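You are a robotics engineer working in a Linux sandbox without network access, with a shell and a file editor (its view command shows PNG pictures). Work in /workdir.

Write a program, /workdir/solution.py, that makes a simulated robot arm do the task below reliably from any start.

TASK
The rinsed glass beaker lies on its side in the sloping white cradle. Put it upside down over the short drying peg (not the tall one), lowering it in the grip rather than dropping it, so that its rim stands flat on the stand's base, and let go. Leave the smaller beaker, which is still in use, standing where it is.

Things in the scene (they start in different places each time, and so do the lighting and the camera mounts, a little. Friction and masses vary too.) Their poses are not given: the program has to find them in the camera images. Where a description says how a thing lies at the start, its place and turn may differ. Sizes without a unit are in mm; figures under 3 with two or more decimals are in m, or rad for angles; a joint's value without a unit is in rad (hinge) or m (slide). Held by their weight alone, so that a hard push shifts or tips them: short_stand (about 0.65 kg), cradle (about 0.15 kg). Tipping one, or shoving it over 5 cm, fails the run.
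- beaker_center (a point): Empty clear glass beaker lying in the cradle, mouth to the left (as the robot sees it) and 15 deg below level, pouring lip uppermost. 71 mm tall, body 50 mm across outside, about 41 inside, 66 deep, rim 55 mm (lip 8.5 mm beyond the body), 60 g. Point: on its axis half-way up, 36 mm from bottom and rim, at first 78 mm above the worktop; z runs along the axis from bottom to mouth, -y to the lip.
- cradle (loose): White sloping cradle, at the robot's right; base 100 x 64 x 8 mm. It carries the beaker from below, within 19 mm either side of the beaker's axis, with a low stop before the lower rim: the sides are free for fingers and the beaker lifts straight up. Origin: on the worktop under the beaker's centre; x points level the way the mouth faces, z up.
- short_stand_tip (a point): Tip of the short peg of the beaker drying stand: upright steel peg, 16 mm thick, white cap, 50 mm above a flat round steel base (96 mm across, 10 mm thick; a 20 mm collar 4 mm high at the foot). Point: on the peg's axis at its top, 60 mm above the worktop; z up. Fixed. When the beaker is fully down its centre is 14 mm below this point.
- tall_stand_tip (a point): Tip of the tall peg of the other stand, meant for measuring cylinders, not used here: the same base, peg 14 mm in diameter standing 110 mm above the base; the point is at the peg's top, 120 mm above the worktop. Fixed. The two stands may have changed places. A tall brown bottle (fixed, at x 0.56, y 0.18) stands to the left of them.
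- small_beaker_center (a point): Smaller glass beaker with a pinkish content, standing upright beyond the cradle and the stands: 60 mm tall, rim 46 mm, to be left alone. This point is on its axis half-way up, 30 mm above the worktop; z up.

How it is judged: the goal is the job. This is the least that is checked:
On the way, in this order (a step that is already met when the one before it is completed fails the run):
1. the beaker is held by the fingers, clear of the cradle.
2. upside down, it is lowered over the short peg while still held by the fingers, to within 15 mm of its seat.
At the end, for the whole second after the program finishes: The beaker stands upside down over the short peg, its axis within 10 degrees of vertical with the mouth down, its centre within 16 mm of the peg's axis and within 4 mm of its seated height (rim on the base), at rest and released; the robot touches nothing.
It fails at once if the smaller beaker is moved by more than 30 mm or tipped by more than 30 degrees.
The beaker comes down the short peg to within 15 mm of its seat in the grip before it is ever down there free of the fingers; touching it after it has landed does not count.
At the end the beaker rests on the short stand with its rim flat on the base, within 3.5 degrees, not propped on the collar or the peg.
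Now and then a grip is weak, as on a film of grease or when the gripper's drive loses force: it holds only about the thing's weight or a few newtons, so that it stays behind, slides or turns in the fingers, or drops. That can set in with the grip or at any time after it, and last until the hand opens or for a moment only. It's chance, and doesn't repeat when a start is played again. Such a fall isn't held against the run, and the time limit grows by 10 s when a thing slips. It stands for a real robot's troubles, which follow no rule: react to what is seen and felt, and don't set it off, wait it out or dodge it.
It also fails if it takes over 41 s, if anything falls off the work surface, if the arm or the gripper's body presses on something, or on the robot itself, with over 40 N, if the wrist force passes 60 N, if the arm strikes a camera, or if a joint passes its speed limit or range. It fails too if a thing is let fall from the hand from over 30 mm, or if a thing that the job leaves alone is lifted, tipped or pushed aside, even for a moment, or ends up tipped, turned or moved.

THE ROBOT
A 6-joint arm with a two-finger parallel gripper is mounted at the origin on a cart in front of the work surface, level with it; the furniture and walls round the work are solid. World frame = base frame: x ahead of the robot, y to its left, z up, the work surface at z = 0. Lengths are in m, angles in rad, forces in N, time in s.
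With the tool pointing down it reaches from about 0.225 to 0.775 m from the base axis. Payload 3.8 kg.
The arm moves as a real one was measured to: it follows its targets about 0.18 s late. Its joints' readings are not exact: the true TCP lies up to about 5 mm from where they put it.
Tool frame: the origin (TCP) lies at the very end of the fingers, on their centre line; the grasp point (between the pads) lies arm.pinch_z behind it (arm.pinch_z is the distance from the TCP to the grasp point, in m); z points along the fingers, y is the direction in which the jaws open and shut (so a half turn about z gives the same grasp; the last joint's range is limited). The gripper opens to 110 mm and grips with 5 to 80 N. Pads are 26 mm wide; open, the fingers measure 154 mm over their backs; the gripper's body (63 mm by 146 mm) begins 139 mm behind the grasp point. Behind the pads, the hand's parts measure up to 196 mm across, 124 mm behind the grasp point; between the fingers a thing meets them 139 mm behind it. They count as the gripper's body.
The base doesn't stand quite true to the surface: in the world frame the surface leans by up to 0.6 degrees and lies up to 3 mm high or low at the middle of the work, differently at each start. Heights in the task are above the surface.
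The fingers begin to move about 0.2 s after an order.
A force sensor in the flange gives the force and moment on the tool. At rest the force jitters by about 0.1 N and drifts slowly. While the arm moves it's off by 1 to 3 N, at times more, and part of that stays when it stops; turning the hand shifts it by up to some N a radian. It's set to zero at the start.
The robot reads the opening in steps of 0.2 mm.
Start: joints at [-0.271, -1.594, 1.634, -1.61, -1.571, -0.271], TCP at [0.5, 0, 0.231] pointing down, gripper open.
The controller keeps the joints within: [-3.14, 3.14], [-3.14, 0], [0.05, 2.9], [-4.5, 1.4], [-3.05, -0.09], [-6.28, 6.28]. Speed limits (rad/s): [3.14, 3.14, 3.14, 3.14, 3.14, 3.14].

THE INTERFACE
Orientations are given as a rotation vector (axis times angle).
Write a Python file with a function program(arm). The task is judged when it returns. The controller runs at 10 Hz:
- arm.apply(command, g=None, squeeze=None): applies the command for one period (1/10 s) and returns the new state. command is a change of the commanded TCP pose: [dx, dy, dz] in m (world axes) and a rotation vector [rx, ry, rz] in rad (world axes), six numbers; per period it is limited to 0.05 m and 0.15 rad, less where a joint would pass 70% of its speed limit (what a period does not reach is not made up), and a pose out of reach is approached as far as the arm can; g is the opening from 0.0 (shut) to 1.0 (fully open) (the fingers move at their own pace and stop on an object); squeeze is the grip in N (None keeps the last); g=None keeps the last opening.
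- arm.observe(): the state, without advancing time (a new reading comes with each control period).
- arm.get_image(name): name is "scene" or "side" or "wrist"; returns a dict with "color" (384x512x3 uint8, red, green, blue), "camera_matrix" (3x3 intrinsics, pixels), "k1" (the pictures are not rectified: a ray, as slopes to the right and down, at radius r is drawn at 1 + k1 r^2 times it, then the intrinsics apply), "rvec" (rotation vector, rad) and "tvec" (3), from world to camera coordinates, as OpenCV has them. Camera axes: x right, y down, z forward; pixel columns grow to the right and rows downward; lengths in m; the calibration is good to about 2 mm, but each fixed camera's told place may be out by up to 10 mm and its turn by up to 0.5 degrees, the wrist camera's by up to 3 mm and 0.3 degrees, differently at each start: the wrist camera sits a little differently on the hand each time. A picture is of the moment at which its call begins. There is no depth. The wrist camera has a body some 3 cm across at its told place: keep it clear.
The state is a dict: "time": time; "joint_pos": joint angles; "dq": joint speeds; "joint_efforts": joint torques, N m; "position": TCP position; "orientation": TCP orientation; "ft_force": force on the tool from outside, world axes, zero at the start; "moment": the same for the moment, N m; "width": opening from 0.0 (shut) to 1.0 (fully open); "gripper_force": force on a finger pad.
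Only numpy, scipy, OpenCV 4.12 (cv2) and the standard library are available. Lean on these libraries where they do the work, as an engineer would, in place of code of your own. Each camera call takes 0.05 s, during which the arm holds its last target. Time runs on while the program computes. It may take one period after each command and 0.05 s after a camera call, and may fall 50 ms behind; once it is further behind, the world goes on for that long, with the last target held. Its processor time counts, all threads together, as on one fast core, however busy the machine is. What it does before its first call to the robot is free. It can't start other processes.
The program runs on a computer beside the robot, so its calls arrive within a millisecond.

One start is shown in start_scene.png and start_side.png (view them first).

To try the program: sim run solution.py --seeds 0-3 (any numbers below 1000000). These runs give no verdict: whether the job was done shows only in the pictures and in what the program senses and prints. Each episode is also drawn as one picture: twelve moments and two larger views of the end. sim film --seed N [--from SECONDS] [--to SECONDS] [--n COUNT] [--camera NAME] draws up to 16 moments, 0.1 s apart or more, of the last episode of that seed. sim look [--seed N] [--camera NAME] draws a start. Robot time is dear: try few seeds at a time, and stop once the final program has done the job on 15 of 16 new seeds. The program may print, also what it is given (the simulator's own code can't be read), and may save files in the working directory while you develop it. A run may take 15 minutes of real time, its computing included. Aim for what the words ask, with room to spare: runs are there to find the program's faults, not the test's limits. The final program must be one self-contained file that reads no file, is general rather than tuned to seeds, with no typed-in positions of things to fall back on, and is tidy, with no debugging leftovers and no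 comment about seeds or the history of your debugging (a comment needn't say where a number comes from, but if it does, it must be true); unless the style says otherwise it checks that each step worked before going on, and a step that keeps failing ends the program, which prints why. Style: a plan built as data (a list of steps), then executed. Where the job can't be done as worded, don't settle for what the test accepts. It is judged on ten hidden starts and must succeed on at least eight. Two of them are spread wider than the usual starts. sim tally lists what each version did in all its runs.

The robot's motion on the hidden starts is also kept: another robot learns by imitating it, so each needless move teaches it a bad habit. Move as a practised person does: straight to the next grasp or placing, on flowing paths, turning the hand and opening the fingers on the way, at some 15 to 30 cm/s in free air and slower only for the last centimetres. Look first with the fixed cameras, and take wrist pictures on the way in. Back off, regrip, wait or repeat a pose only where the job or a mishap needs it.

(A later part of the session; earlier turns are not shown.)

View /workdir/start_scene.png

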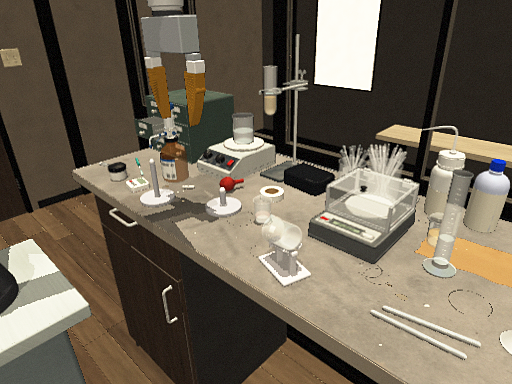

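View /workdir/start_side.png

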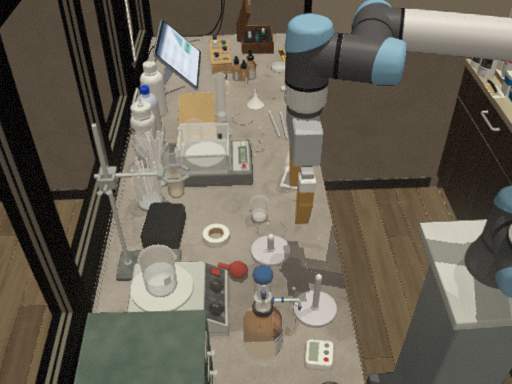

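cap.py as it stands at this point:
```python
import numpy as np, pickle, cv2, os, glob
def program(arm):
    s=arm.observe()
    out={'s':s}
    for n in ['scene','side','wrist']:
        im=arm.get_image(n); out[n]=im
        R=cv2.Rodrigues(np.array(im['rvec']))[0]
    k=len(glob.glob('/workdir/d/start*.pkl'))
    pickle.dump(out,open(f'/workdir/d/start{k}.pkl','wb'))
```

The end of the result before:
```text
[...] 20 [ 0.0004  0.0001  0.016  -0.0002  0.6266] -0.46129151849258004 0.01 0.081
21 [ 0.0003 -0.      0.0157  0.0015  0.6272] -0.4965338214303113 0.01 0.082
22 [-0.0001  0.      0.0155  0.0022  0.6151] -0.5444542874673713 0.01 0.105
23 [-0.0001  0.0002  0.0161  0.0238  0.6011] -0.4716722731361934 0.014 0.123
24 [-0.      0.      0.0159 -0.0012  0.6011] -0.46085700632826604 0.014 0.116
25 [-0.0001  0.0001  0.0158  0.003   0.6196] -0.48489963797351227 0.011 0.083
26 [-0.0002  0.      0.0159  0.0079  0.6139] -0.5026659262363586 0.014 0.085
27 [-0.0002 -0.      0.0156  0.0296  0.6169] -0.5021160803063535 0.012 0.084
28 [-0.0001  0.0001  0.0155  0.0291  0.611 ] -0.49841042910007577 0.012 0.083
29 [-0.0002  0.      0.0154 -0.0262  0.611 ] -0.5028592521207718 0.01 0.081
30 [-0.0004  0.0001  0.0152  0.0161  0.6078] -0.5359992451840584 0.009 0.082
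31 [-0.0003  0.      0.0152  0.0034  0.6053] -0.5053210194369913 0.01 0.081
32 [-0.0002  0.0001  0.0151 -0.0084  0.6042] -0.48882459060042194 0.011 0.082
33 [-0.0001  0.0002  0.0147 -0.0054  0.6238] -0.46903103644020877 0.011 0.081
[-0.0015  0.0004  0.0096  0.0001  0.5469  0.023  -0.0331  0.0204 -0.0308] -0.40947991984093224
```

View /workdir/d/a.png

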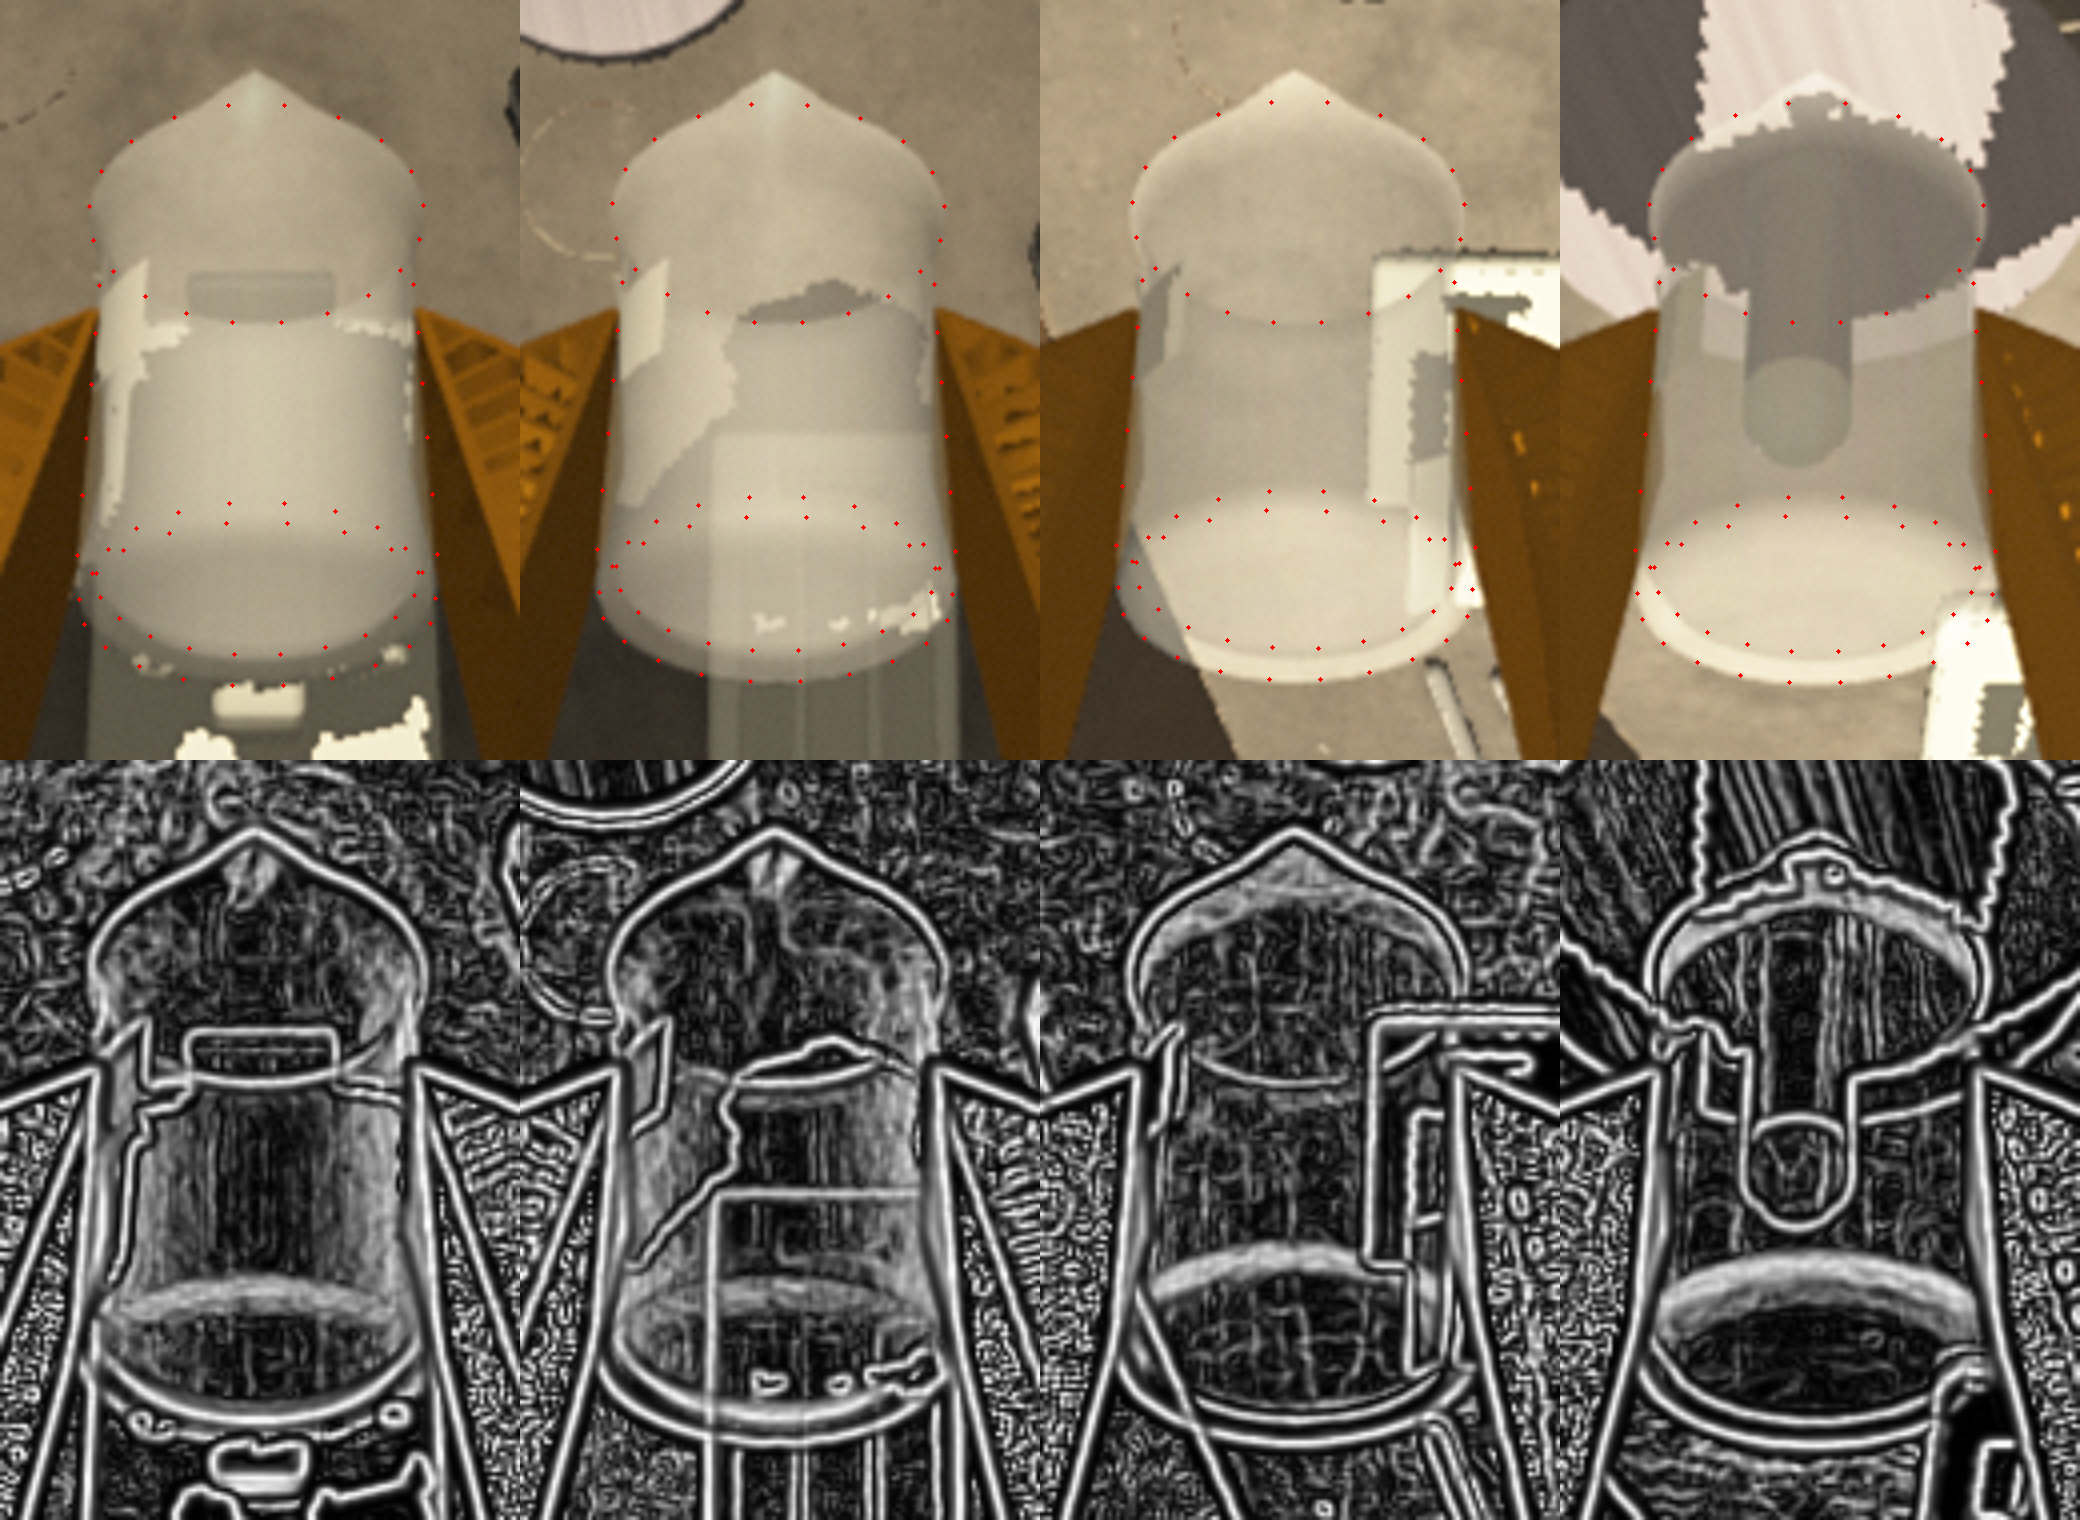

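```bash
cd /workdir; cat > solution.py <<'E'
"""Take the rinsed beaker out of its cradle and stand it upside down over the short drying peg.

Things are found by fitting their known shapes to the pictures, mostly in the ratio of blue to red,
in which shadows vanish and glass, steel and white plastic stand out from the worktop.

The hand's pose (grasp point and fingers) and the beaker's (centre and axis, bottom to mouth) are both
five numbers: x, y, z, heading, tilt. A tilt is the angle from straight down towards the heading.
The jaws always close level, across the heading. Upright things are x, y, z, heading.
"""
from collections import Counter, namedtuple
from functools import cached_property

import cv2
import numpy as np
from scipy.interpolate import BSpline
from scipy.optimize import differential_evolution, least_squares
from scipy.spatial.transform import Rotation

cv2.setNumThreads(1)

# ---------------------------------------------------------------- shapes

UP = np.array([0.0, 0.0, 1.0])
RISE = np.array([0.0, 0.0, 1.0, 0.0, 0.0])
WORKTOP = ((0.38, 0.68), (-0.56, 0.22))     # x and y range that is searched
RIGHT_HALF = (WORKTOP[0], (WORKTOP[1][0], -0.15))


def lathe(*profile):
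    """Points of a convex solid turned about z, from (radius, z) pairs."""
    a = np.linspace(0, 2 * np.pi, 32, endpoint=False)
    return np.vstack([np.c_[r * np.cos(a), r * np.sin(a), np.full_like(a, z)] for r, z in profile])


def peg(radius, top):
    return lathe((radius, BASE_TOP), (radius, top - radius), (0.7 * radius, top - 0.3 * radius), (0.2 * radius, top))


HALF_HEIGHT, BODY_RADIUS, RIM_RADIUS = 0.0355, 0.025, 0.0275
BODY = lathe((0.023, -HALF_HEIGHT), (BODY_RADIUS, -0.033), (BODY_RADIUS, 0.031))
MOUTH = lathe((BODY_RADIUS, 0.026), (RIM_RADIUS, HALF_HEIGHT))
LIP = np.array([[0, -0.0335, HALF_HEIGHT]])
CIRCLES = ((RIM_RADIUS, 0.035), (0.024, -0.0345), (0.022, -0.0305))    # rim, bottom, inner floor
BALANCE_POINT = -0.004                      # along the axis, towards the thick bottom

CRADLE_TILT = np.radians(75)
CRADLE_SEAT = np.array([0.0045, 0, 0.078])  # the beaker's centre from the middle of the base plate
PLATE = np.array([[x, y, z] for x in (-0.05, 0.05) for y in (-0.032, 0.032) for z in (0, 0.008)])
IN_CRADLE = Rotation.from_euler("YZ", [np.pi - CRADLE_TILT, -np.pi / 2])
LOADED_CRADLE = [PLATE] + [IN_CRADLE.apply(p) + CRADLE_SEAT for p in (BODY, np.vstack([MOUTH, LIP]))]

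BASE_TOP, SHORT_TOP, TALL_TOP = 0.010, 0.060, 0.120
DISC = lathe((0.048, 0), (0.048, BASE_TOP))
SHORT_PEG, TALL_PEG = peg(0.008, SHORT_TOP), peg(0.007, TALL_TOP)
SMALL_BEAKER = lathe((0.020, 0), (0.021, 0.055), (0.023, 0.060))

LYING = [Rotation.from_euler("Y", np.pi / 2).apply(BODY) + BODY_RADIUS * UP]
STANDING = [BODY + HALF_HEIGHT * UP]

# The bottle with its spout, as an upright cylinder to keep out of: x, y, radius, top.
BOTTLE = (0.56, 0.18, 0.06, 0.24)

# Balls (x, y, z, radius; from the grasp point) that cover the opened fingers, the hand, its camera and the wrist.
HAND = np.array(
    [[0, s * y, z, r] for s in (-1, 1) for y, z, r in (
        (0.042, 0.004, 0.014), (0.045, -0.025, 0.017), (0.050, -0.06, 0.020), (0.055, -0.095, 0.023),
        (0.060, -0.130, 0.030), (0.040, -0.170, 0.045))]
    + [[-0.076, 0, -0.202, 0.025], [0, 0, -0.25, 0.05], [0, 0, -0.33, 0.07]])

# ---------------------------------------------------------------- settings

FULL_OPENING = 0.110
APPROACH_OPENING, RELEASE_OPENING = 0.082, 0.072
HELD_WIDTH = (0.043, 0.056)
SQUEEZE, FIRM_SQUEEZE = 18.0, 40.0
SPEED, TURN_SPEED, JOINT_SPEED = 0.28, 0.9, 1.3
PERIOD, PICTURE_TIME = 0.1, 0.05
HOVER, CREEP = 0.005, 0.0012                # the touch-down starts this far above the seat, in such steps
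TOUCH_FORCE, BUMP_FORCE = 3.5, 15.0
CLEARANCE = 0.025
GOOD_MATCH = 0.3                            # least score at which the beaker counts as seen
TRIES = 4


def turn(angle):
    """The same direction as an angle between -pi and pi."""
    return (angle + np.pi) % (2 * np.pi) - np.pi


def axis_of(heading, tilt):
    return np.stack([np.sin(tilt) * np.cos(heading), np.sin(tilt) * np.sin(heading), -np.cos(tilt)], -1)


def placed(points, place):
    """World points of an upright thing at x, y, z, heading."""
    c, s = np.cos(place[3]), np.sin(place[3])
    return points @ np.array([[c, s, 0], [-s, c, 0], [0, 0, 1]]) + place[:3]


def around(point, reach):
    return [(c - reach, c + reach) for c in point[:2]]


# ---------------------------------------------------------------- vision

class View:
    """One picture with its camera."""

    def __init__(self, shot):
        self.R = Rotation.from_rotvec(shot["rvec"]).as_matrix()
        self.eye = -self.R.T @ shot["tvec"]
        self.K, self.k1 = np.asarray(shot["camera_matrix"]), shot["k1"]
        self.color = shot["color"]

    def project(self, points):
        c = (points - self.eye) @ self.R.T
        slope = c[..., :2] / np.maximum(c[..., 2:], 1e-3)
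        r2 = np.minimum(slope[..., :1] ** 2 + slope[..., 1:] ** 2, 1.5)
        return slope * (1 + self.k1 * r2) * self.K.diagonal()[:2] + self.K[:2, 2]

    @staticmethod
    def sample(image, pixels):
        pixels = np.clip(pixels, -9, 999).astype(np.float32)
        return cv2.remap(image, pixels, None, cv2.INTER_LINEAR, borderValue=(np.nan,) * 4)

    def from_above(self, image, xs, ys, level):
        """The image as cast on a level plane."""
        return self.sample(image, self.project(np.dstack(np.broadcast_arrays(xs, ys[:, None], level))))

    @cached_property
    def tint(self):
        """Log of blue over red, zero on the worktop; NaN where the fingers or other brown things hide it."""
        rgb = np.log(cv2.GaussianBlur(self.color.astype(np.float32), (0, 0), 0.7) + 4)
        tint = rgb[..., 2] - rgb[..., 0]
        top = self.from_above(tint, *(np.arange(*span, 0.006) for span in WORKTOP), 0)
        top = top[top > -0.8]
        if top.size:
            counts, bins = np.histogram(top, np.arange(-0.8, 0.3, 0.04))
            tint -= np.median(top[np.abs(top - bins[counts.argmax()] - 0.02) < 0.06])
        tint[cv2.dilate((tint < -0.25).astype(np.uint8), None) > 0] = np.nan
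        return tint

    @cached_property
    def edges(self):
        """Edge directions as doubled-angle vectors, near 1 long on any clear edge of tint or brightness."""
        rgb = np.log(cv2.GaussianBlur(self.color.astype(np.float32), (0, 0), 0.9) + 20)
        red, green, blue = cv2.split(rgb)
        field, power = 0, 1.0
        for channel, noise in ((blue - red, 0.006), (red + green + blue, 0.03)):
            gx, gy = (cv2.Sobel(channel, -1, *d, scale=1 / (8 * noise)) for d in ((1, 0), (0, 1)))
            field = field + np.dstack([gx * gx - gy * gy, 2 * gx * gy])
            power = power + gx * gx + gy * gy
        return field / cv2.dilate(power, None)[..., None]

    def edge_along(self, pixels, directions):
        """From -1 to 1: how well edges at the pixels run in the given directions."""
        field = np.nan_to_num(self.sample(self.edges, pixels))
        dx, dy = directions[..., 0], directions[..., 1]
        return (field[..., 0] * (dy * dy - dx * dx) - field[..., 1] * 2 * dx * dy) / (dx * dx + dy * dy + 1e-12)


def outline(view, parts, place):
    """Model points on the silhouette of a union of convex parts, and their outward normals in the picture."""
    hulls, points, normals, owners = [], [], [], []
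    for k, part in enumerate(parts):
        pixels = np.clip(view.project(placed(part, place)), -2000, 2000)
        i = cv2.convexHull(pixels.astype(np.float32), returnPoints=False).ravel()
        j = np.roll(i, -1)
        side = pixels[j] - pixels[i]
        length = np.linalg.norm(side, axis=1) + 1e-9
        outward = np.c_[side[:, 1], -side[:, 0]] / length[:, None]
        ends = np.cumsum(length)
        along = np.linspace(0, ends[-1], int(np.clip(ends[-1] / 2.5, 8, 100)), endpoint=False)
        e = np.searchsorted(ends, along)
        share = ((ends[e] - along) / length[e])[:, None]
        hulls.append((outward, np.vecdot(outward, pixels[i])))
        points.append(share * part[i[e]] + (1 - share) * part[j[e]])
        normals.append(outward[e])
        owners.append(np.full(len(e), k))
    points, normals, owners = np.vstack(points), np.vstack(normals), np.concatenate(owners)
    beyond = view.project(placed(points, place)) + 1.5 * normals
    free = np.all([(owners == k) | ((beyond @ outward.T - offset).max(1) > 0)
                   for k, (outward, offset) in enumerate(hulls)], axis=0)
    return points[free], normals[free]


def scan(view, parts, area, headings=(0.0,), count=1, tile=0.12):
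    """The likeliest places of an upright shape in an area, by matching its silhouette tile by tile."""
    step = 0.003
    level = np.vstack(parts)[:, 2].mean()
    xs, ys = (np.arange(*span, step) for span in area)
    scores = np.zeros((len(headings), len(ys), len(xs)), np.float32)
    discs = [cv2.getStructuringElement(cv2.MORPH_ELLIPSE, (d, d)) for d in (3, 7, 9)]
    for i in np.array_split(np.arange(len(xs)), np.ceil(len(xs) * step / tile)):
        for j in np.array_split(np.arange(len(ys)), np.ceil(len(ys) * step / tile)):
            middle = np.array([xs[i].mean(), ys[j].mean(), 0])
            rays = [[placed(part, np.r_[middle, h]) - view.eye for part in parts] for h in headings]
            casts = [[(view.eye + r * (level - view.eye[2]) / r[:, 2:] - middle)[:, :2] / step for r in rs]
                     for rs in rays]
            n = min(int(max(np.abs(c).max() for cs in casts for c in cs)) + 6, 70)
            image = view.from_above(view.tint, xs[i[0]] + step * np.arange(-n, len(i) + n),
                                    ys[j[0]] + step * np.arange(-n, len(j) + n), level)
            image = np.nan_to_num(np.clip(image / 0.08, 0, 1) - 0.5)
            for score, cast in zip(scores, casts):
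                mask = np.zeros((2 * n + 1, 2 * n + 1), np.uint8)
                for c in cast:
                    cv2.fillConvexPoly(mask, cv2.convexHull(np.round(16 * (c + n)).astype(np.int32)), 1, shift=4)
                inner = mask - cv2.erode(mask, discs[1])
                outer = cv2.dilate(mask, discs[2]) - cv2.dilate(mask, discs[0])
                template = inner / max(inner.sum(), 1) - outer / max(outer.sum(), 1)
                score[np.ix_(j, i)] = cv2.matchTemplate(image, template.astype(np.float32), cv2.TM_CCORR)
    best, found = scores.max(0), []
    for _ in range(count):
        i, j = cv2.minMaxLoc(best)[3]
        found.append(np.array([xs[i], ys[j], 0, headings[scores[:, j, i].argmax()]]))
        cv2.circle(best, (i, j), int(0.04 / step), -1, -1)
    return found


Fit = namedtuple("Fit", "place agreeing seen")


def fit(view, parts, guess, reaches=(4, 2)):
    """Pull an upright shape onto the edges of tint near its silhouette, searching `reaches` pixels in turn.

    Also gives the share of the silhouette that is seen, and the share of that which lies on an edge.
    """
    spread = np.array([0.01, 0.01, 0.002, 0.15])
    place = guess
    for reach in reaches:
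        points, normals = outline(view, parts, place)
        pixels = view.project(placed(points, place))
        offsets = np.arange(-reach - 1, reach + 1.1, 0.5)
        profile = np.tanh(view.sample(view.tint, pixels[:, None] + offsets[:, None] * normals[:, None]) / 0.15)
        seen = np.isfinite(profile).all(1)
        drop, offsets = np.nan_to_num(profile[:, :-4] - profile[:, 4:]), offsets[2:-2]
        at = (drop * np.exp(-0.5 * (offsets / reach) ** 2)).argmax(1)
        clear = seen & (drop[np.arange(len(at)), at] > 0.1)
        found = pixels + offsets[at, None] * normals

        def misses(trial):
            return np.vecdot(view.project(placed(points, trial)) - found, normals)[clear]

        def residuals(change):
            m = misses(guess + change * spread) * 3 / reach
            return np.r_[0.4 * np.sign(m) * np.sqrt(np.log1p(m * m)), change]

        place = guess + spread * least_squares(residuals, (place - guess) / spread, ftol=1e-3, max_nfev=12).x
    return Fit(place, (np.abs(misses(place)) < 1.2).sum() / max(seen.sum(), 1), seen.mean())


def edge_support(view, part, place, above=0.0):
    """How well the silhouette of a part, above a height, runs along edges."""
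    points, normals = outline(view, [part], place)
    support = view.edge_along(view.project(placed(points, place))[None], normals[:, ::-1] * [1, -1])[0]
    chosen = points[:, 2] > above
    return support[chosen].sum() / max(chosen.sum(), 1)


def beaker_score(view, poses):
    """For each beaker pose (a row), how well its rim, bottom, inner floor and sides run along edges."""
    centre, axis = poses[:, None, :3], axis_of(poses[:, 3], poses[:, 4])[:, None]
    side = np.cross(axis, centre - view.eye)
    side /= np.linalg.norm(side, axis=-1, keepdims=True) + 1e-9
    front = np.cross(axis, side)
    a = (np.arange(18)[:, None] + 0.25) * np.pi / 9
    radial, tangent = np.cos(a) * side + np.sin(a) * front, np.cos(a) * front - np.sin(a) * side
    z = np.linspace(-0.026, 0.022, 5)[:, None]
    points = np.hstack([centre + h * axis + r * radial for r, h in CIRCLES]
                       + [centre + z * axis + s * BODY_RADIUS * side for s in (-1, 1)])
    along = np.hstack([tangent] * len(CIRCLES) + [np.repeat(axis, 2 * len(z), 1)])
    pixels = view.project(points)
    return view.edge_along(pixels, view.project(points + 1e-4 * along) - pixels).mean(1)


def match_beaker(view, guess, leeway, to_world=lambda rows: rows, rounds=22):
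    """The best score and the best beaker parameters within `leeway` of a guess."""
    best = differential_evolution(
        lambda change: -beaker_score(view, to_world(guess + change.T * leeway)), [(-1, 1)] * len(guess),
        x0=np.zeros(len(guess)), popsize=14, maxiter=rounds, tol=0, recombination=0.9,
        vectorized=True, updating="deferred", polish=False, rng=0)
    return -best.fun, guess + best.x * leeway


# ---------------------------------------------------------------- motion

def hand_rotation(pose):
    return Rotation.from_euler("ZY", np.stack([pose[..., 3], np.pi - pose[..., 4]], -1)).as_matrix()


def joint_angles(poses):
    """The arm's joints for hand poses; the elbow is straight (0) where a pose is out of reach."""
    upper_arm, forearm, offset, wrist_link, shoulder_height, hand_length = 0.425, 0.392, 0.134, 0.1, 0.163, 0.322
    R = hand_rotation(poses)
    x, z = R[:, :, 0], R[:, :, 2]
    wrist = poses[:, :3] - hand_length * z
    pan = np.arctan2(wrist[:, 1], wrist[:, 0]) - np.arcsin(np.minimum(offset / np.hypot(*wrist[:, :2].T), 1))
    ahead = axis_of(pan, np.full_like(pan, np.pi / 2))
    across = np.cross(UP, ahead)
    link = np.cross(z, across)
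    link /= np.linalg.norm(link, axis=1, keepdims=True)
    end = wrist - wrist_link * link
    r, h = np.vecdot(end, ahead), end[:, 2] - shoulder_height
    elbow = np.arccos(np.clip((r * r + h * h - upper_arm ** 2 - forearm ** 2) / (2 * upper_arm * forearm), -1, 1))
    lift = -np.arctan2(h, r) - np.arctan2(forearm * np.sin(elbow), upper_arm + forearm * np.cos(elbow))
    pitch = np.arctan2(-link[:, 2], np.vecdot(link, ahead)) - np.pi / 2
    roll = np.unwrap(np.arctan2(np.vecdot(np.cross(x, link), z), -np.vecdot(link, x)))
    return np.c_[pan, lift, elbow, pitch - lift - elbow, -np.arccos(np.vecdot(z, across)), roll]


def awkwardness(poses, obstacles, carrying=False):
    """For each hand pose, a penalty for coming near an obstacle or a limit of the arm; 0 if it does neither."""
    balls = np.vstack([HAND, [0, 0, 0, 0.045]]) if carrying else HAND
    centres = poses[:, None, :3] + balls[:, :3] @ hand_rotation(poses).transpose(0, 2, 1)
    penalty = np.zeros(len(poses))
    for x, y, radius, top in obstacles:
        aside = np.hypot(centres[..., 0] - x, centres[..., 1] - y) - radius
        gap = np.hypot(np.maximum(aside, 0), np.maximum(centres[..., 2] - top, 0)) - balls[:, 3]
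        penalty += np.maximum(CLEARANCE - gap, 0).max(1) * 150
    q = joint_angles(poses)
    return penalty + 10 * np.maximum([0.55 - q[:, 2], q[:, 2] - 2.4, -2.7 - q[:, 4], q[:, 4] + 0.45], 0).sum(0)


def curve(*corners):
    """Hand poses along a polygon with rounded corners."""
    degree = min(2, len(corners) - 1)
    knots = np.r_[np.zeros(degree), np.linspace(0, 1, len(corners) - degree + 1), np.ones(degree)]
    return BSpline(knots, np.array(corners), degree)(np.linspace(0, 1, 80))


def route(start, goal, obstacles, carrying=False):
    """The lowest arch that clears the obstacles and comes straight down on the goal."""
    way = goal - start
    if not carrying and np.hypot(*way[:2]) < 0.02 and np.abs(way[3:]).max() < 0.35 and way[2] < 0:
        return curve(start, goal - way[2] / 2 * RISE, goal)

    def arch(height):
        top = np.r_[goal[:2], height, goal[3:]]
        if start[2] > height:
            # Turning early and tilting late brings the goal into the wrist camera's view soonest.
            first = [start + (top - start) * [0.5, 0.5, 0.2, 0.75, 0.15]]
        else:
            first = [start + min(0.05, (height - start[2]) * 0.6) * RISE,
                     np.r_[start[:2] + 0.2 * way[:2], height, start[3:] + 0.2 * way[3:]]]
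        return curve(start, *first, top, goal + 0.035 * RISE, goal)

    arches = {h: arch(h) for h in goal[2] + np.arange(0.115, 0.24, 0.02)}
    return arches[min(arches, key=lambda h: awkwardness(arches[h][::2], obstacles, carrying).mean() + h / 4)]


def timetable(path, gentle_end):
    """The time at which to pass each pose of a path."""
    steps = np.diff(path, axis=0)
    lengths = np.linalg.norm(steps[:, :3], axis=1)
    speeds = np.minimum(SPEED, 0.04 + 2.5 * np.cumsum(lengths[::-1])[::-1]) if gentle_end else SPEED
    spans = np.max([lengths / speeds, np.hypot(*steps[:, 3:].T) / TURN_SPEED,
                    np.abs(np.diff(joint_angles(path), axis=0)).max(1) / JOINT_SPEED], axis=0) + 1e-6
    done = np.cumsum(spans) - spans / 2
    ease = np.sqrt(np.minimum(done / 0.2, (spans.sum() - done) / (0.03 if gentle_end else 0.12)))
    return np.r_[0, np.cumsum(spans / np.minimum(ease, 1))]


class Mishap(Exception):
    """A step did not work; `remedy` names the plan to go on with."""

    def __init__(self, why, remedy):
        super().__init__(why)
        self.remedy = remedy


class Robot:
    def __init__(self, arm):
        self.arm = arm
        self.state = arm.observe()
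        self.target = np.zeros(5)
        self.target = self.pose()
        self.squeeze = SQUEEZE
        self.forces = [self.state["ft_force"]]

    def pose(self):
        """The hand's measured pose."""
        R = Rotation.from_rotvec(self.state["orientation"]).as_matrix()
        heading = self.target[3] + turn(np.arctan2(-R[0, 1], R[1, 1]) - self.target[3])
        tilt = np.arctan2(R[:, 2] @ axis_of(heading, np.pi / 2), -R[2, 2])
        return np.r_[self.state["position"] - self.arm.pinch_z * R[:, 2], heading, tilt]

    @property
    def width(self):
        return self.state["width"] * FULL_OPENING

    def look(self, camera="wrist"):
        self.state = self.arm.observe()
        return View(self.arm.get_image(camera))

    def command(self, target=None, opening=None):
        """One control period towards a hand pose; None keeps the pose or the opening."""
        target = self.target if target is None else target
        old, new = hand_rotation(self.target), hand_rotation(target)
        shift = target[:3] - self.target[:3] + self.arm.pinch_z * (new - old)[:, 2]
        self.state = self.arm.apply(np.r_[shift, Rotation.from_matrix(new @ old.T).as_rotvec()],
                                    None if opening is None else opening / FULL_OPENING, self.squeeze)
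        self.target = target
        self.forces.append(self.state["ft_force"])

    def halt(self):
        """Take the target back to where the hand is, which also takes the load off a contact."""
        here = self.pose()
        steps = int(np.abs((here - self.target) / [0.028, 0.028, 0.028, 0.09, 0.09]).max()) + 1
        for target in np.linspace(self.target, here, steps + 1)[1:]:
            self.command(target)

    def set_jaws(self, opening, done):
        for _ in range(15):
            self.command(opening=opening)
            if done():
                return True
        return False

    def follow(self, path, watch=None, opening=None, gentle_end=True, if_bumped="find again"):
        """Run along a path. `watch(time left)` may look and return a corrected goal, to which the path bends."""
        times = timetable(path, gentle_end)
        most_bend = np.array([0.005, 0.005, 0.005, 0.03, 0.03])
        clock, bend, goal = 0.0, np.zeros(5), path[-1]
        while clock < times[-1] or np.abs(goal - self.target).max() > 1e-6:
            clock += PERIOD
            bend += np.clip(goal - path[-1] - bend, -most_bend, most_bend)
            self.command(np.array([np.interp(clock, times, column) for column in path.T]) + bend, opening)
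            if np.linalg.norm(self.forces[-1] - np.median(self.forces[-15:], axis=0)) > BUMP_FORCE:
                self.halt()
                raise Mishap("the hand met something", if_bumped)
            if watch and clock < times[-1]:
                before = self.state["time"]
                goal = watch(times[-1] - clock)
                clock += min(self.arm.observe()["time"] - before, PICTURE_TIME)


# ---------------------------------------------------------------- the job

class Job:
    """What is known about the scene, and the steps that the plans are made of."""

    def __init__(self, arm):
        self.robot = Robot(arm)
        self.short = self.tall = self.small = self.cradle = None
        self.beaker = None      # its pose when last seen
        self.hold = None        # its centre in the hand's frame, and its tilt less the hand's
        self.hold_seen = False
        self.lowered = False    # whether it has come down the peg in the grip

    # -- what follows from what is known

    def obstacles(self):
        found = [BOTTLE, (*self.tall[:2], 0.008, TALL_TOP)]
        return found if self.small is None else found + [(*self.small[:2], 0.03, 0.06)]

    def in_cradle(self):
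        return np.r_[placed(CRADLE_SEAT, self.cradle), self.cradle[3], CRADLE_TILT]

    def seat(self):
        return self.short[:3] + (BASE_TOP + HALF_HEIGHT) * UP

    def on_peg(self, beaker):
        return (np.hypot(*(beaker[:2] - self.short[:2])) < 0.016 and abs(turn(beaker[4])) < 0.3
                and beaker[2] - self.seat()[2] < 0.012)

    def held_at(self, hand, holds):
        """World poses of the beaker for rows of in-hand parameters."""
        return np.c_[hand[:3] + holds[:, :3] @ hand_rotation(hand).T, np.full(len(holds), hand[3]),
                     hand[4] + holds[:, 3]]

    def grasp_pose(self, heading, tilt):
        point = self.beaker[:3] + BALANCE_POINT * axis_of(*self.beaker[3:])
        point[2] = max(point[2], self.short[2] + 0.031)
        return np.r_[point, heading, tilt]

    def seat_pose(self, heading):
        pose = np.r_[self.seat(), heading, -self.hold[3]]
        pose[:3] -= hand_rotation(pose) @ self.hold[:3]
        return pose

    def easiest(self, poses, cost, obstacles):
        poses = np.array(poses)
        return poses[np.argmin(cost + awkwardness(poses, obstacles))]

    # -- looking

    def survey(self):
        """Find the stands, the cradle and the smaller beaker from where the arm starts."""
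        scene, side, wrist = (self.robot.look(name) for name in ("scene", "side", "wrist"))
        discs = [fit(scene, [DISC], place) for place in scan(scene, [DISC], WORKTOP, count=4, tile=0.45)]
        discs = sorted(discs, key=lambda d: -d.agreeing * d.seen)[:2]
        if discs[1].agreeing < 0.6:
            raise Mishap("the two stands were not found", "start")
        stands, tallness, errors = [], [], []
        for disc in discs:
            from_side, from_wrist = (fit(view, [DISC], scan(view, [DISC], around(disc.place, 0.036))[0])
                                     for view in (side, wrist))
            sightings = [(view, f.place) for view, f in ((scene, disc), (side, from_side), (wrist, from_wrist))
                         if view is scene or (f.agreeing > 0.8 and f.seen > 0.5)]
            tallness.append(np.mean([edge_support(view, TALL_PEG, place, above=SHORT_TOP + 0.008)
                                     - edge_support(view, SHORT_PEG, place, above=SHORT_TOP - 0.006)
                                     for view, place in sightings]))
            stands.append(sightings[-1][1])
            errors.append(stands[-1] - disc.place)
        self.short, self.tall = (stands[k] for k in np.argsort(tallness))

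        headings = np.radians(np.arange(30, 151, 10))
        cradles = [fit(scene, LOADED_CRADLE, place) for place in scan(scene, [PLATE], RIGHT_HALF, headings, 6, 0.45)
                   if all(np.hypot(*(place - d.place)[:2]) > 0.05 for d in discs)]
        cradle = max(cradles, key=lambda c: c.agreeing * c.seen, default=None)
        if cradle is None or cradle.agreeing < 0.45:
            raise Mishap("the cradle was not found", "start")
        # The stands show by how much the scene camera is out.
        self.cradle = cradle.place + np.mean(errors, axis=0) * [1, 1, 1, 0]
        self.beaker = self.in_cradle()

        smalls = [fit(view, [SMALL_BEAKER], place) for view in (wrist, side)
                  for place in scan(view, [SMALL_BEAKER], ((0.5, 0.72), (-0.4, 0.05)), count=3, tile=0.16)]
        small = max(smalls, key=lambda s: s.agreeing * s.seen)
        self.small = small.place if small.agreeing > 0.7 else None

    def see_cradle(self, view):
        """Correct the beaker's pose by that of the loaded cradle; tells whether it was seen."""
        found = fit(view, LOADED_CRADLE, np.r_[self.cradle[:2], self.short[2], self.cradle[3]], (12, 5, 2))
        if found.agreeing < 0.7 or found.seen < 0.45:
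            return False
        self.cradle = found.place
        self.beaker = self.in_cradle()
        return True

    def see_beaker(self, view):
        """Correct the beaker's pose by its own outline; tells whether it was seen."""
        score, pose = match_beaker(view, self.beaker, np.array([0.008, 0.008, 0.004, 0.12, 0.08]))
        if score > GOOD_MATCH:
            self.beaker = pose
        return score > GOOD_MATCH

    def see_stand(self, view):
        found = fit(view, [DISC], self.short, (7, 2))
        if found.agreeing > 0.85 and found.seen > 0.6:
            self.short = (self.short + found.place) / 2

    def see_hold(self, view):
        """Follow the beaker in the fingers, and grip harder if it has slid or turned."""
        hand = self.robot.pose()
        leeway = np.array([0.010, 0.004, 0.012, 0.2]) * ([1, 1, 1, 1] if self.hold_seen else [1.8, 1, 1.8, 2.5])
        before = beaker_score(view, self.held_at(hand, self.hold[None]))[0]
        score, hold = match_beaker(view, self.hold, leeway, lambda holds: self.held_at(hand, holds))
        if score > max(GOOD_MATCH, before + 0.05):
            if self.hold_seen and np.any(np.abs(hold - self.hold) > [0.004, 0.004, 0.005, 0.12]):
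                print("the beaker moved in the fingers")
                self.robot.squeeze = FIRM_SQUEEZE
            self.hold = hold
        self.hold_seen = score > GOOD_MATCH

    def feel_hold(self):
        """Keep up with where the held beaker is, and notice when it has gone."""
        if self.robot.width < HELD_WIDTH[0]:
            raise Mishap("the beaker slipped out of the fingers", "find again")
        self.beaker = self.held_at(self.robot.pose(), self.hold[None])[0]

    def spot(self, view, point):
        """The best score and pose for a loose beaker near a point: on the peg, in the cradle or on the worktop."""
        area, floor = around(point, 0.18), self.short[2]
        headings = np.radians(np.arange(0, 180, 15))
        guesses = [(np.r_[self.seat(), 0, 0], [0.012, 0.012, 0.004, 3, 0.05]),
                   (self.in_cradle(), [0.012, 0.012, 0.006, 0.15, 0.15])]
        for x, y, _, heading in scan(view, LYING, area, headings, count=4):
            guesses += [(np.array([x, y, floor + 0.029, heading + flip, np.pi / 2]), [0.012, 0.012, 0.005, 0.2, 0.15])
                        for flip in (0, np.pi)]
        for x, y, _, _ in scan(view, STANDING, area, count=3):
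            guesses += [(np.array([x, y, floor + HALF_HEIGHT + 0.002, 0, tilt]), [0.008, 0.008, 0.004, 3, 0.05])
                        for tilt in (0, np.pi)]
        matches = [match_beaker(view, guess, np.array(leeway)) for guess, leeway in guesses
                   if self.small is None or np.hypot(*(guess[:2] - self.small[:2])) > 0.03]
        return max(matches, key=lambda match: match[0])

    def search(self):
        """Look for the beaker from where the hand is, then from higher up over the likely places."""
        robot = self.robot
        point = self.beaker
        score, pose = self.spot(robot.look(), point)
        for point in (self.beaker, self.short, self.cradle):
            if score > GOOD_MATCH:
                break
            here = robot.target
            lookout = np.r_[point[:2] - 0.07 * axis_of(here[3], np.pi / 2)[:2], 0.25, here[3], 0]
            robot.follow(curve(here, np.r_[here[:2], 0.25, here[3:]], lookout), gentle_end=False)
            robot.command()
            score, pose = self.spot(robot.look(), point)
        if score < GOOD_MATCH:
            raise Mishap("the beaker is nowhere to be seen", "find again")
        if abs(pose[4]) > 2.2:
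            raise Mishap("the beaker stands mouth up, from where one grip cannot turn it over", None)
        self.beaker = pose

    # -- moving

    def reach(self, see):
        """Bring the open fingers round the beaker, tilted so that grasp and placing share the turn."""
        robot, here = self.robot, self.robot.target
        free_heading = abs(self.beaker[4]) < 0.3
        if free_heading:
            options = [(here[3] + h, -t) for h in np.radians(np.arange(-120, 121, 15)) for t in (0.3, 0.45, 0.6)]
            cost = [abs(h - here[3]) + abs(t + 0.6) for h, t in options]
        else:
            heading = here[3] + turn(self.beaker[3] - here[3])
            options = [(heading, self.beaker[4] - t) for t in np.radians(np.arange(25, 71, 5))]
            cost = [abs(t - self.beaker[4] / 2 - 0.045) for _, t in options]
        obstacles = self.obstacles() + ([] if self.on_peg(self.beaker) else [(*self.short[:2], 0.008, SHORT_TOP)])
        goal = self.easiest([self.grasp_pose(*option) for option in options], cost, obstacles)
        sightings = []

        def watch(time_left):
            if 0.25 < time_left < 1.5:
                sightings.append(see(self, robot.look()))
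            elif time_left <= 0.25 and sightings and not any(sightings):
                raise Mishap("the wrist camera does not show the beaker where it was expected", "find again")
            return self.grasp_pose(goal[3] + (0 if free_heading else turn(self.beaker[3] - goal[3])), goal[4])

        robot.follow(route(here, goal, obstacles), watch, APPROACH_OPENING)

    def grip(self):
        robot = self.robot
        robot.squeeze = SQUEEZE
        widths = [robot.width]

        def closed():
            widths.append(robot.width)
            stopped = widths[-1] < HELD_WIDTH[1] and widths[-2] - widths[-1] < 0.0005
            return stopped or robot.state["gripper_force"] > 0.8 * SQUEEZE

        robot.set_jaws(0.0, closed)
        if not HELD_WIDTH[0] < robot.width < HELD_WIDTH[1]:
            raise Mishap(f"the fingers closed to {robot.width * 1000:.0f} mm, not on the beaker's body", "find again")
        hand = robot.pose()
        centre = hand_rotation(hand).T @ (self.beaker[:3] - hand[:3])
        tilt = self.beaker[4] * np.cos(self.beaker[3] - hand[3])
        self.hold, self.hold_seen, self.lowered = np.r_[centre * [1, 0, 1], tilt - hand[4]], False, False
        self.see_hold(robot.look())

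    def carry(self):
        """Lift the beaker, turn it mouth down on the way, and bring it down the peg to just above its seat."""
        robot, here = self.robot, self.robot.target
        turns = np.radians(np.arange(-180, 181, 10))
        heading = self.easiest([self.seat_pose(here[3] + t) for t in turns], 0.5 * np.abs(turns), self.obstacles())[3]
        goal = self.seat_pose(heading) + HOVER * RISE

        def watch(_):
            self.feel_hold()
            view = robot.look()
            self.see_hold(view)
            self.see_stand(view)
            wanted = self.seat_pose(heading) + HOVER * RISE
            if abs(wanted[4] - goal[4]) > 0.35:
                raise Mishap("the beaker turned in the fingers", "carry again")
            return wanted

        robot.follow(route(here, goal, self.obstacles(), carrying=True), watch, if_bumped="carry again")

    def touch_down(self):
        """Lower the beaker until the base is felt, and check that this happened at the seat."""
        robot = self.robot
        resting = np.median(robot.forces[-4:], axis=0)[2]
        lowest = robot.target[2] - HOVER - 0.008
        felt = False
        while not felt and robot.target[2] > lowest:
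            robot.command(robot.target - CREEP * RISE)
            self.feel_hold()
            self.lowered = self.lowered or self.beaker[2] - self.seat()[2] < 0.010
            felt = robot.forces[-1][2] - resting > TOUCH_FORCE
        robot.halt()
        if not felt:
            # A weak grip lets the beaker slide instead of pressing on the base.
            self.see_hold(robot.look())
            self.feel_hold()
        if abs(self.beaker[2] - self.seat()[2]) > 0.009:
            raise Mishap("the beaker did not come to rest at its seat", "carry again")

    def let_go(self, opening):
        robot = self.robot
        if not robot.set_jaws(opening, lambda: robot.width > opening - 0.012):
            raise Mishap("the fingers do not open", None)

    def withdraw(self):
        """Raise the fingers clear of the beaker."""
        here = self.robot.target
        back = np.r_[-0.03 * axis_of(*here[3:]), 0, 0]
        self.robot.follow(curve(here, here + back + 0.05 * RISE), gentle_end=False)

    def confirm(self):
        score, pose = match_beaker(self.robot.look(), np.r_[self.seat(), 0, 0],
                                   np.array([0.012, 0.012, 0.006, 3, 0.1]), rounds=35)
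        if score < GOOD_MATCH - 0.08 or not self.on_peg(pose):
            raise Mishap("the beaker is not seen standing over the peg", "find again")


Step = namedtuple("Step", "name action arguments", defaults=[()])

PLACE = [
    Step("carry to the peg", Job.carry),
    Step("touch down", Job.touch_down),
    Step("let go", Job.let_go, (RELEASE_OPENING,)),
    Step("withdraw", Job.withdraw),
    Step("confirm", Job.confirm),
]
PLANS = {
    "start": [
        Step("survey", Job.survey),
        Step("reach", Job.reach, (Job.see_cradle,)),
        Step("grip", Job.grip),
        *PLACE,
    ],
    "find again": [
        Step("open", Job.let_go, (APPROACH_OPENING,)),
        Step("search", Job.search),
        Step("reach", Job.reach, (Job.see_beaker,)),
        Step("grip", Job.grip),
        *PLACE,
    ],
    "carry again": PLACE,
}


def program(arm):
    job, steps, failures = Job(arm), list(PLANS["start"]), Counter()
    while steps:
        step = steps.pop(0)
        try:
            step.action(job, *step.arguments)
        except Mishap as mishap:
            failures[step.name] += 1
            print(f"{job.robot.state['time']:.1f} s, {step.name}: {mishap}")
            if mishap.remedy is None or failures[step.name] >= TRIES:
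                print(f"giving up at the step '{step.name}'")
                return
            steps = list(PLANS[mishap.remedy])
    print("the beaker stands upside down over the short peg")
E
cat > t3.py <<'E'
import pickle,sys,time,glob
import numpy as np
import solution as S
from solution import *
np.set_printoptions(precision=3,suppress=True,linewidth=200)
class A:
    pinch_z=.0189
    def __init__(s,d): s.d=d
    def observe(s): return s.d['s']
    def get_image(s,n): return s.d[n]
def tr(frame,ev,arg):
    if frame.f_code.co_name=='survey' and ev=='return':
        l=frame.f_locals
        print('   tall',np.array(l['tallness']),'discs',[round(float(d.agreeing),2) for d in l['discs']],'cr',np.array(sorted([c.agreeing*c.seen for c in l['cradles']])[::-1][:3]),'small',[(s.place[:2].round(3).tolist(),round(float(s.agreeing*s.seen),2)) for s in sorted(l['smalls'],key=lambda s:-s.agreeing*s.seen)[:4]])
for k in range(len(glob.glob('d/start*.pkl'))):
    j=Job(A(pickle.load(open(f'd/start{k}.pkl','rb'))))
    t=time.process_time(); j.survey(); t=time.process_time()-t
    print(k,round(t,2),'short',j.short[:3],'tall',j.tall[:2],'cr',j.cradle,'small',j.small)
    sys.setprofile(tr); j.survey(); sys.setprofile(None)
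E
OMP_NUM_THREADS=1 python3 t3.py
```

```text
0 0.29 short [0.446 0.103 0.002] tall [ 0.476 -0.126] cr [ 0.522 -0.353  0.002  1.519] small [ 0.573 -0.231 -0.     0.012]
   tall [-0.125  0.363] discs [0.97, 0.95] cr [0.709 0.427 0.367] small [([0.573, -0.231], 0.93), ([0.57, 0.045], 0.71), ([0.521, -0.383], 0.62), ([0.499, -0.08], 0.39)]
1 0.22 short [ 0.494 -0.07   0.001] tall [0.469 0.087] cr [ 0.498 -0.27   0.     1.1  ] small [ 0.622 -0.229 -0.001  0.026]
   tall [-0.48   0.453] discs [0.95, 0.94] cr [0.806 0.442 0.404] small [([0.622, -0.229], 0.91), ([0.619, -0.231], 0.9), ([0.568, 0.036], 0.71), ([0.514, -0.047], 0.39)]
2 0.25 short [0.471 0.071 0.001] tall [ 0.53  -0.108] cr [ 0.482 -0.416 -0.001  1.161] small [ 0.616 -0.158 -0.     0.011]
   tall [ 0.443 -0.368] discs [0.97, 0.94] cr [0.667 0.404 0.347] small [([0.616, -0.158], 0.97), ([0.602, -0.179], 0.92), ([0.581, 0.054], 0.76), ([0.53, -0.057], 0.39)]
3 0.23 short [ 0.493 -0.204 -0.001] tall [0.496 0.035] cr [ 0.51  -0.405 -0.001  1.315] small [ 0.598 -0.236  0.    -0.007]
   tall [-0.589  0.407] discs [0.95, 0.94] cr [0.607 0.446 0.273] small [([0.598, -0.236], 0.93), ([0.598, -0.229], 0.89), ([0.573, 0.036], 0.76), ([0.513, -0.175], 0.42)]
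4 0.24 short [ 0.497 -0.002  0.001] tall [ 0.477 -0.262] cr [ 0.454 -0.393  0.001  1.108] small [ 0.57  -0.156 -0.    -0.006]
   tall [ 0.239 -0.153] discs [0.96, 0.94] cr [0.87  0.303 0.293] small [([0.57, -0.156], 0.97), ([0.573, 0.039], 0.79), ([0.572, -0.16], 0.75), ([0.503, -0.219], 0.3)]
5 0.22 short [ 0.455 -0.264 -0.001] tall [ 0.581 -0.09 ] cr [ 0.506 -0.437 -0.001  1.529] small [ 0.588 -0.194 -0.     0.   ]
   tall [-0.742  0.379] discs [0.96, 0.97] cr [0.643 0.4   0.223] small [([0.588, -0.194], 0.9), ([0.592, -0.201], 0.81), ([0.566, 0.037], 0.74), ([0.605, -0.346], 0.45)]
6 0.23 short [ 0.474 -0.299 -0.   ] tall [0.478 0.013] cr [ 0.499 -0.441  0.     1.201] small [ 0.61  -0.184 -0.     0.003]
   tall [-0.408  0.48 ] discs [0.96, 0.94] cr [0.641 0.382 0.291] small [([0.61, -0.184], 1.0), ([0.609, -0.189], 0.86), ([0.573, 0.041], 0.74), ([0.502, -0.25], 0.35)]
7 0.22 short [ 0.567 -0.226  0.001] tall [ 0.478 -0.108] cr [ 0.454 -0.363  0.001  1.188] small [ 0.696 -0.22  -0.     0.   ]
   tall [ 0.444 -0.674] discs [0.97, 0.93] cr [0.723 0.291 0.275] small [([0.696, -0.22], 1.0), ([0.574, 0.047], 0.82), ([0.501, -0.074], 0.34), ([0.547, -0.205], 0.33)]
```

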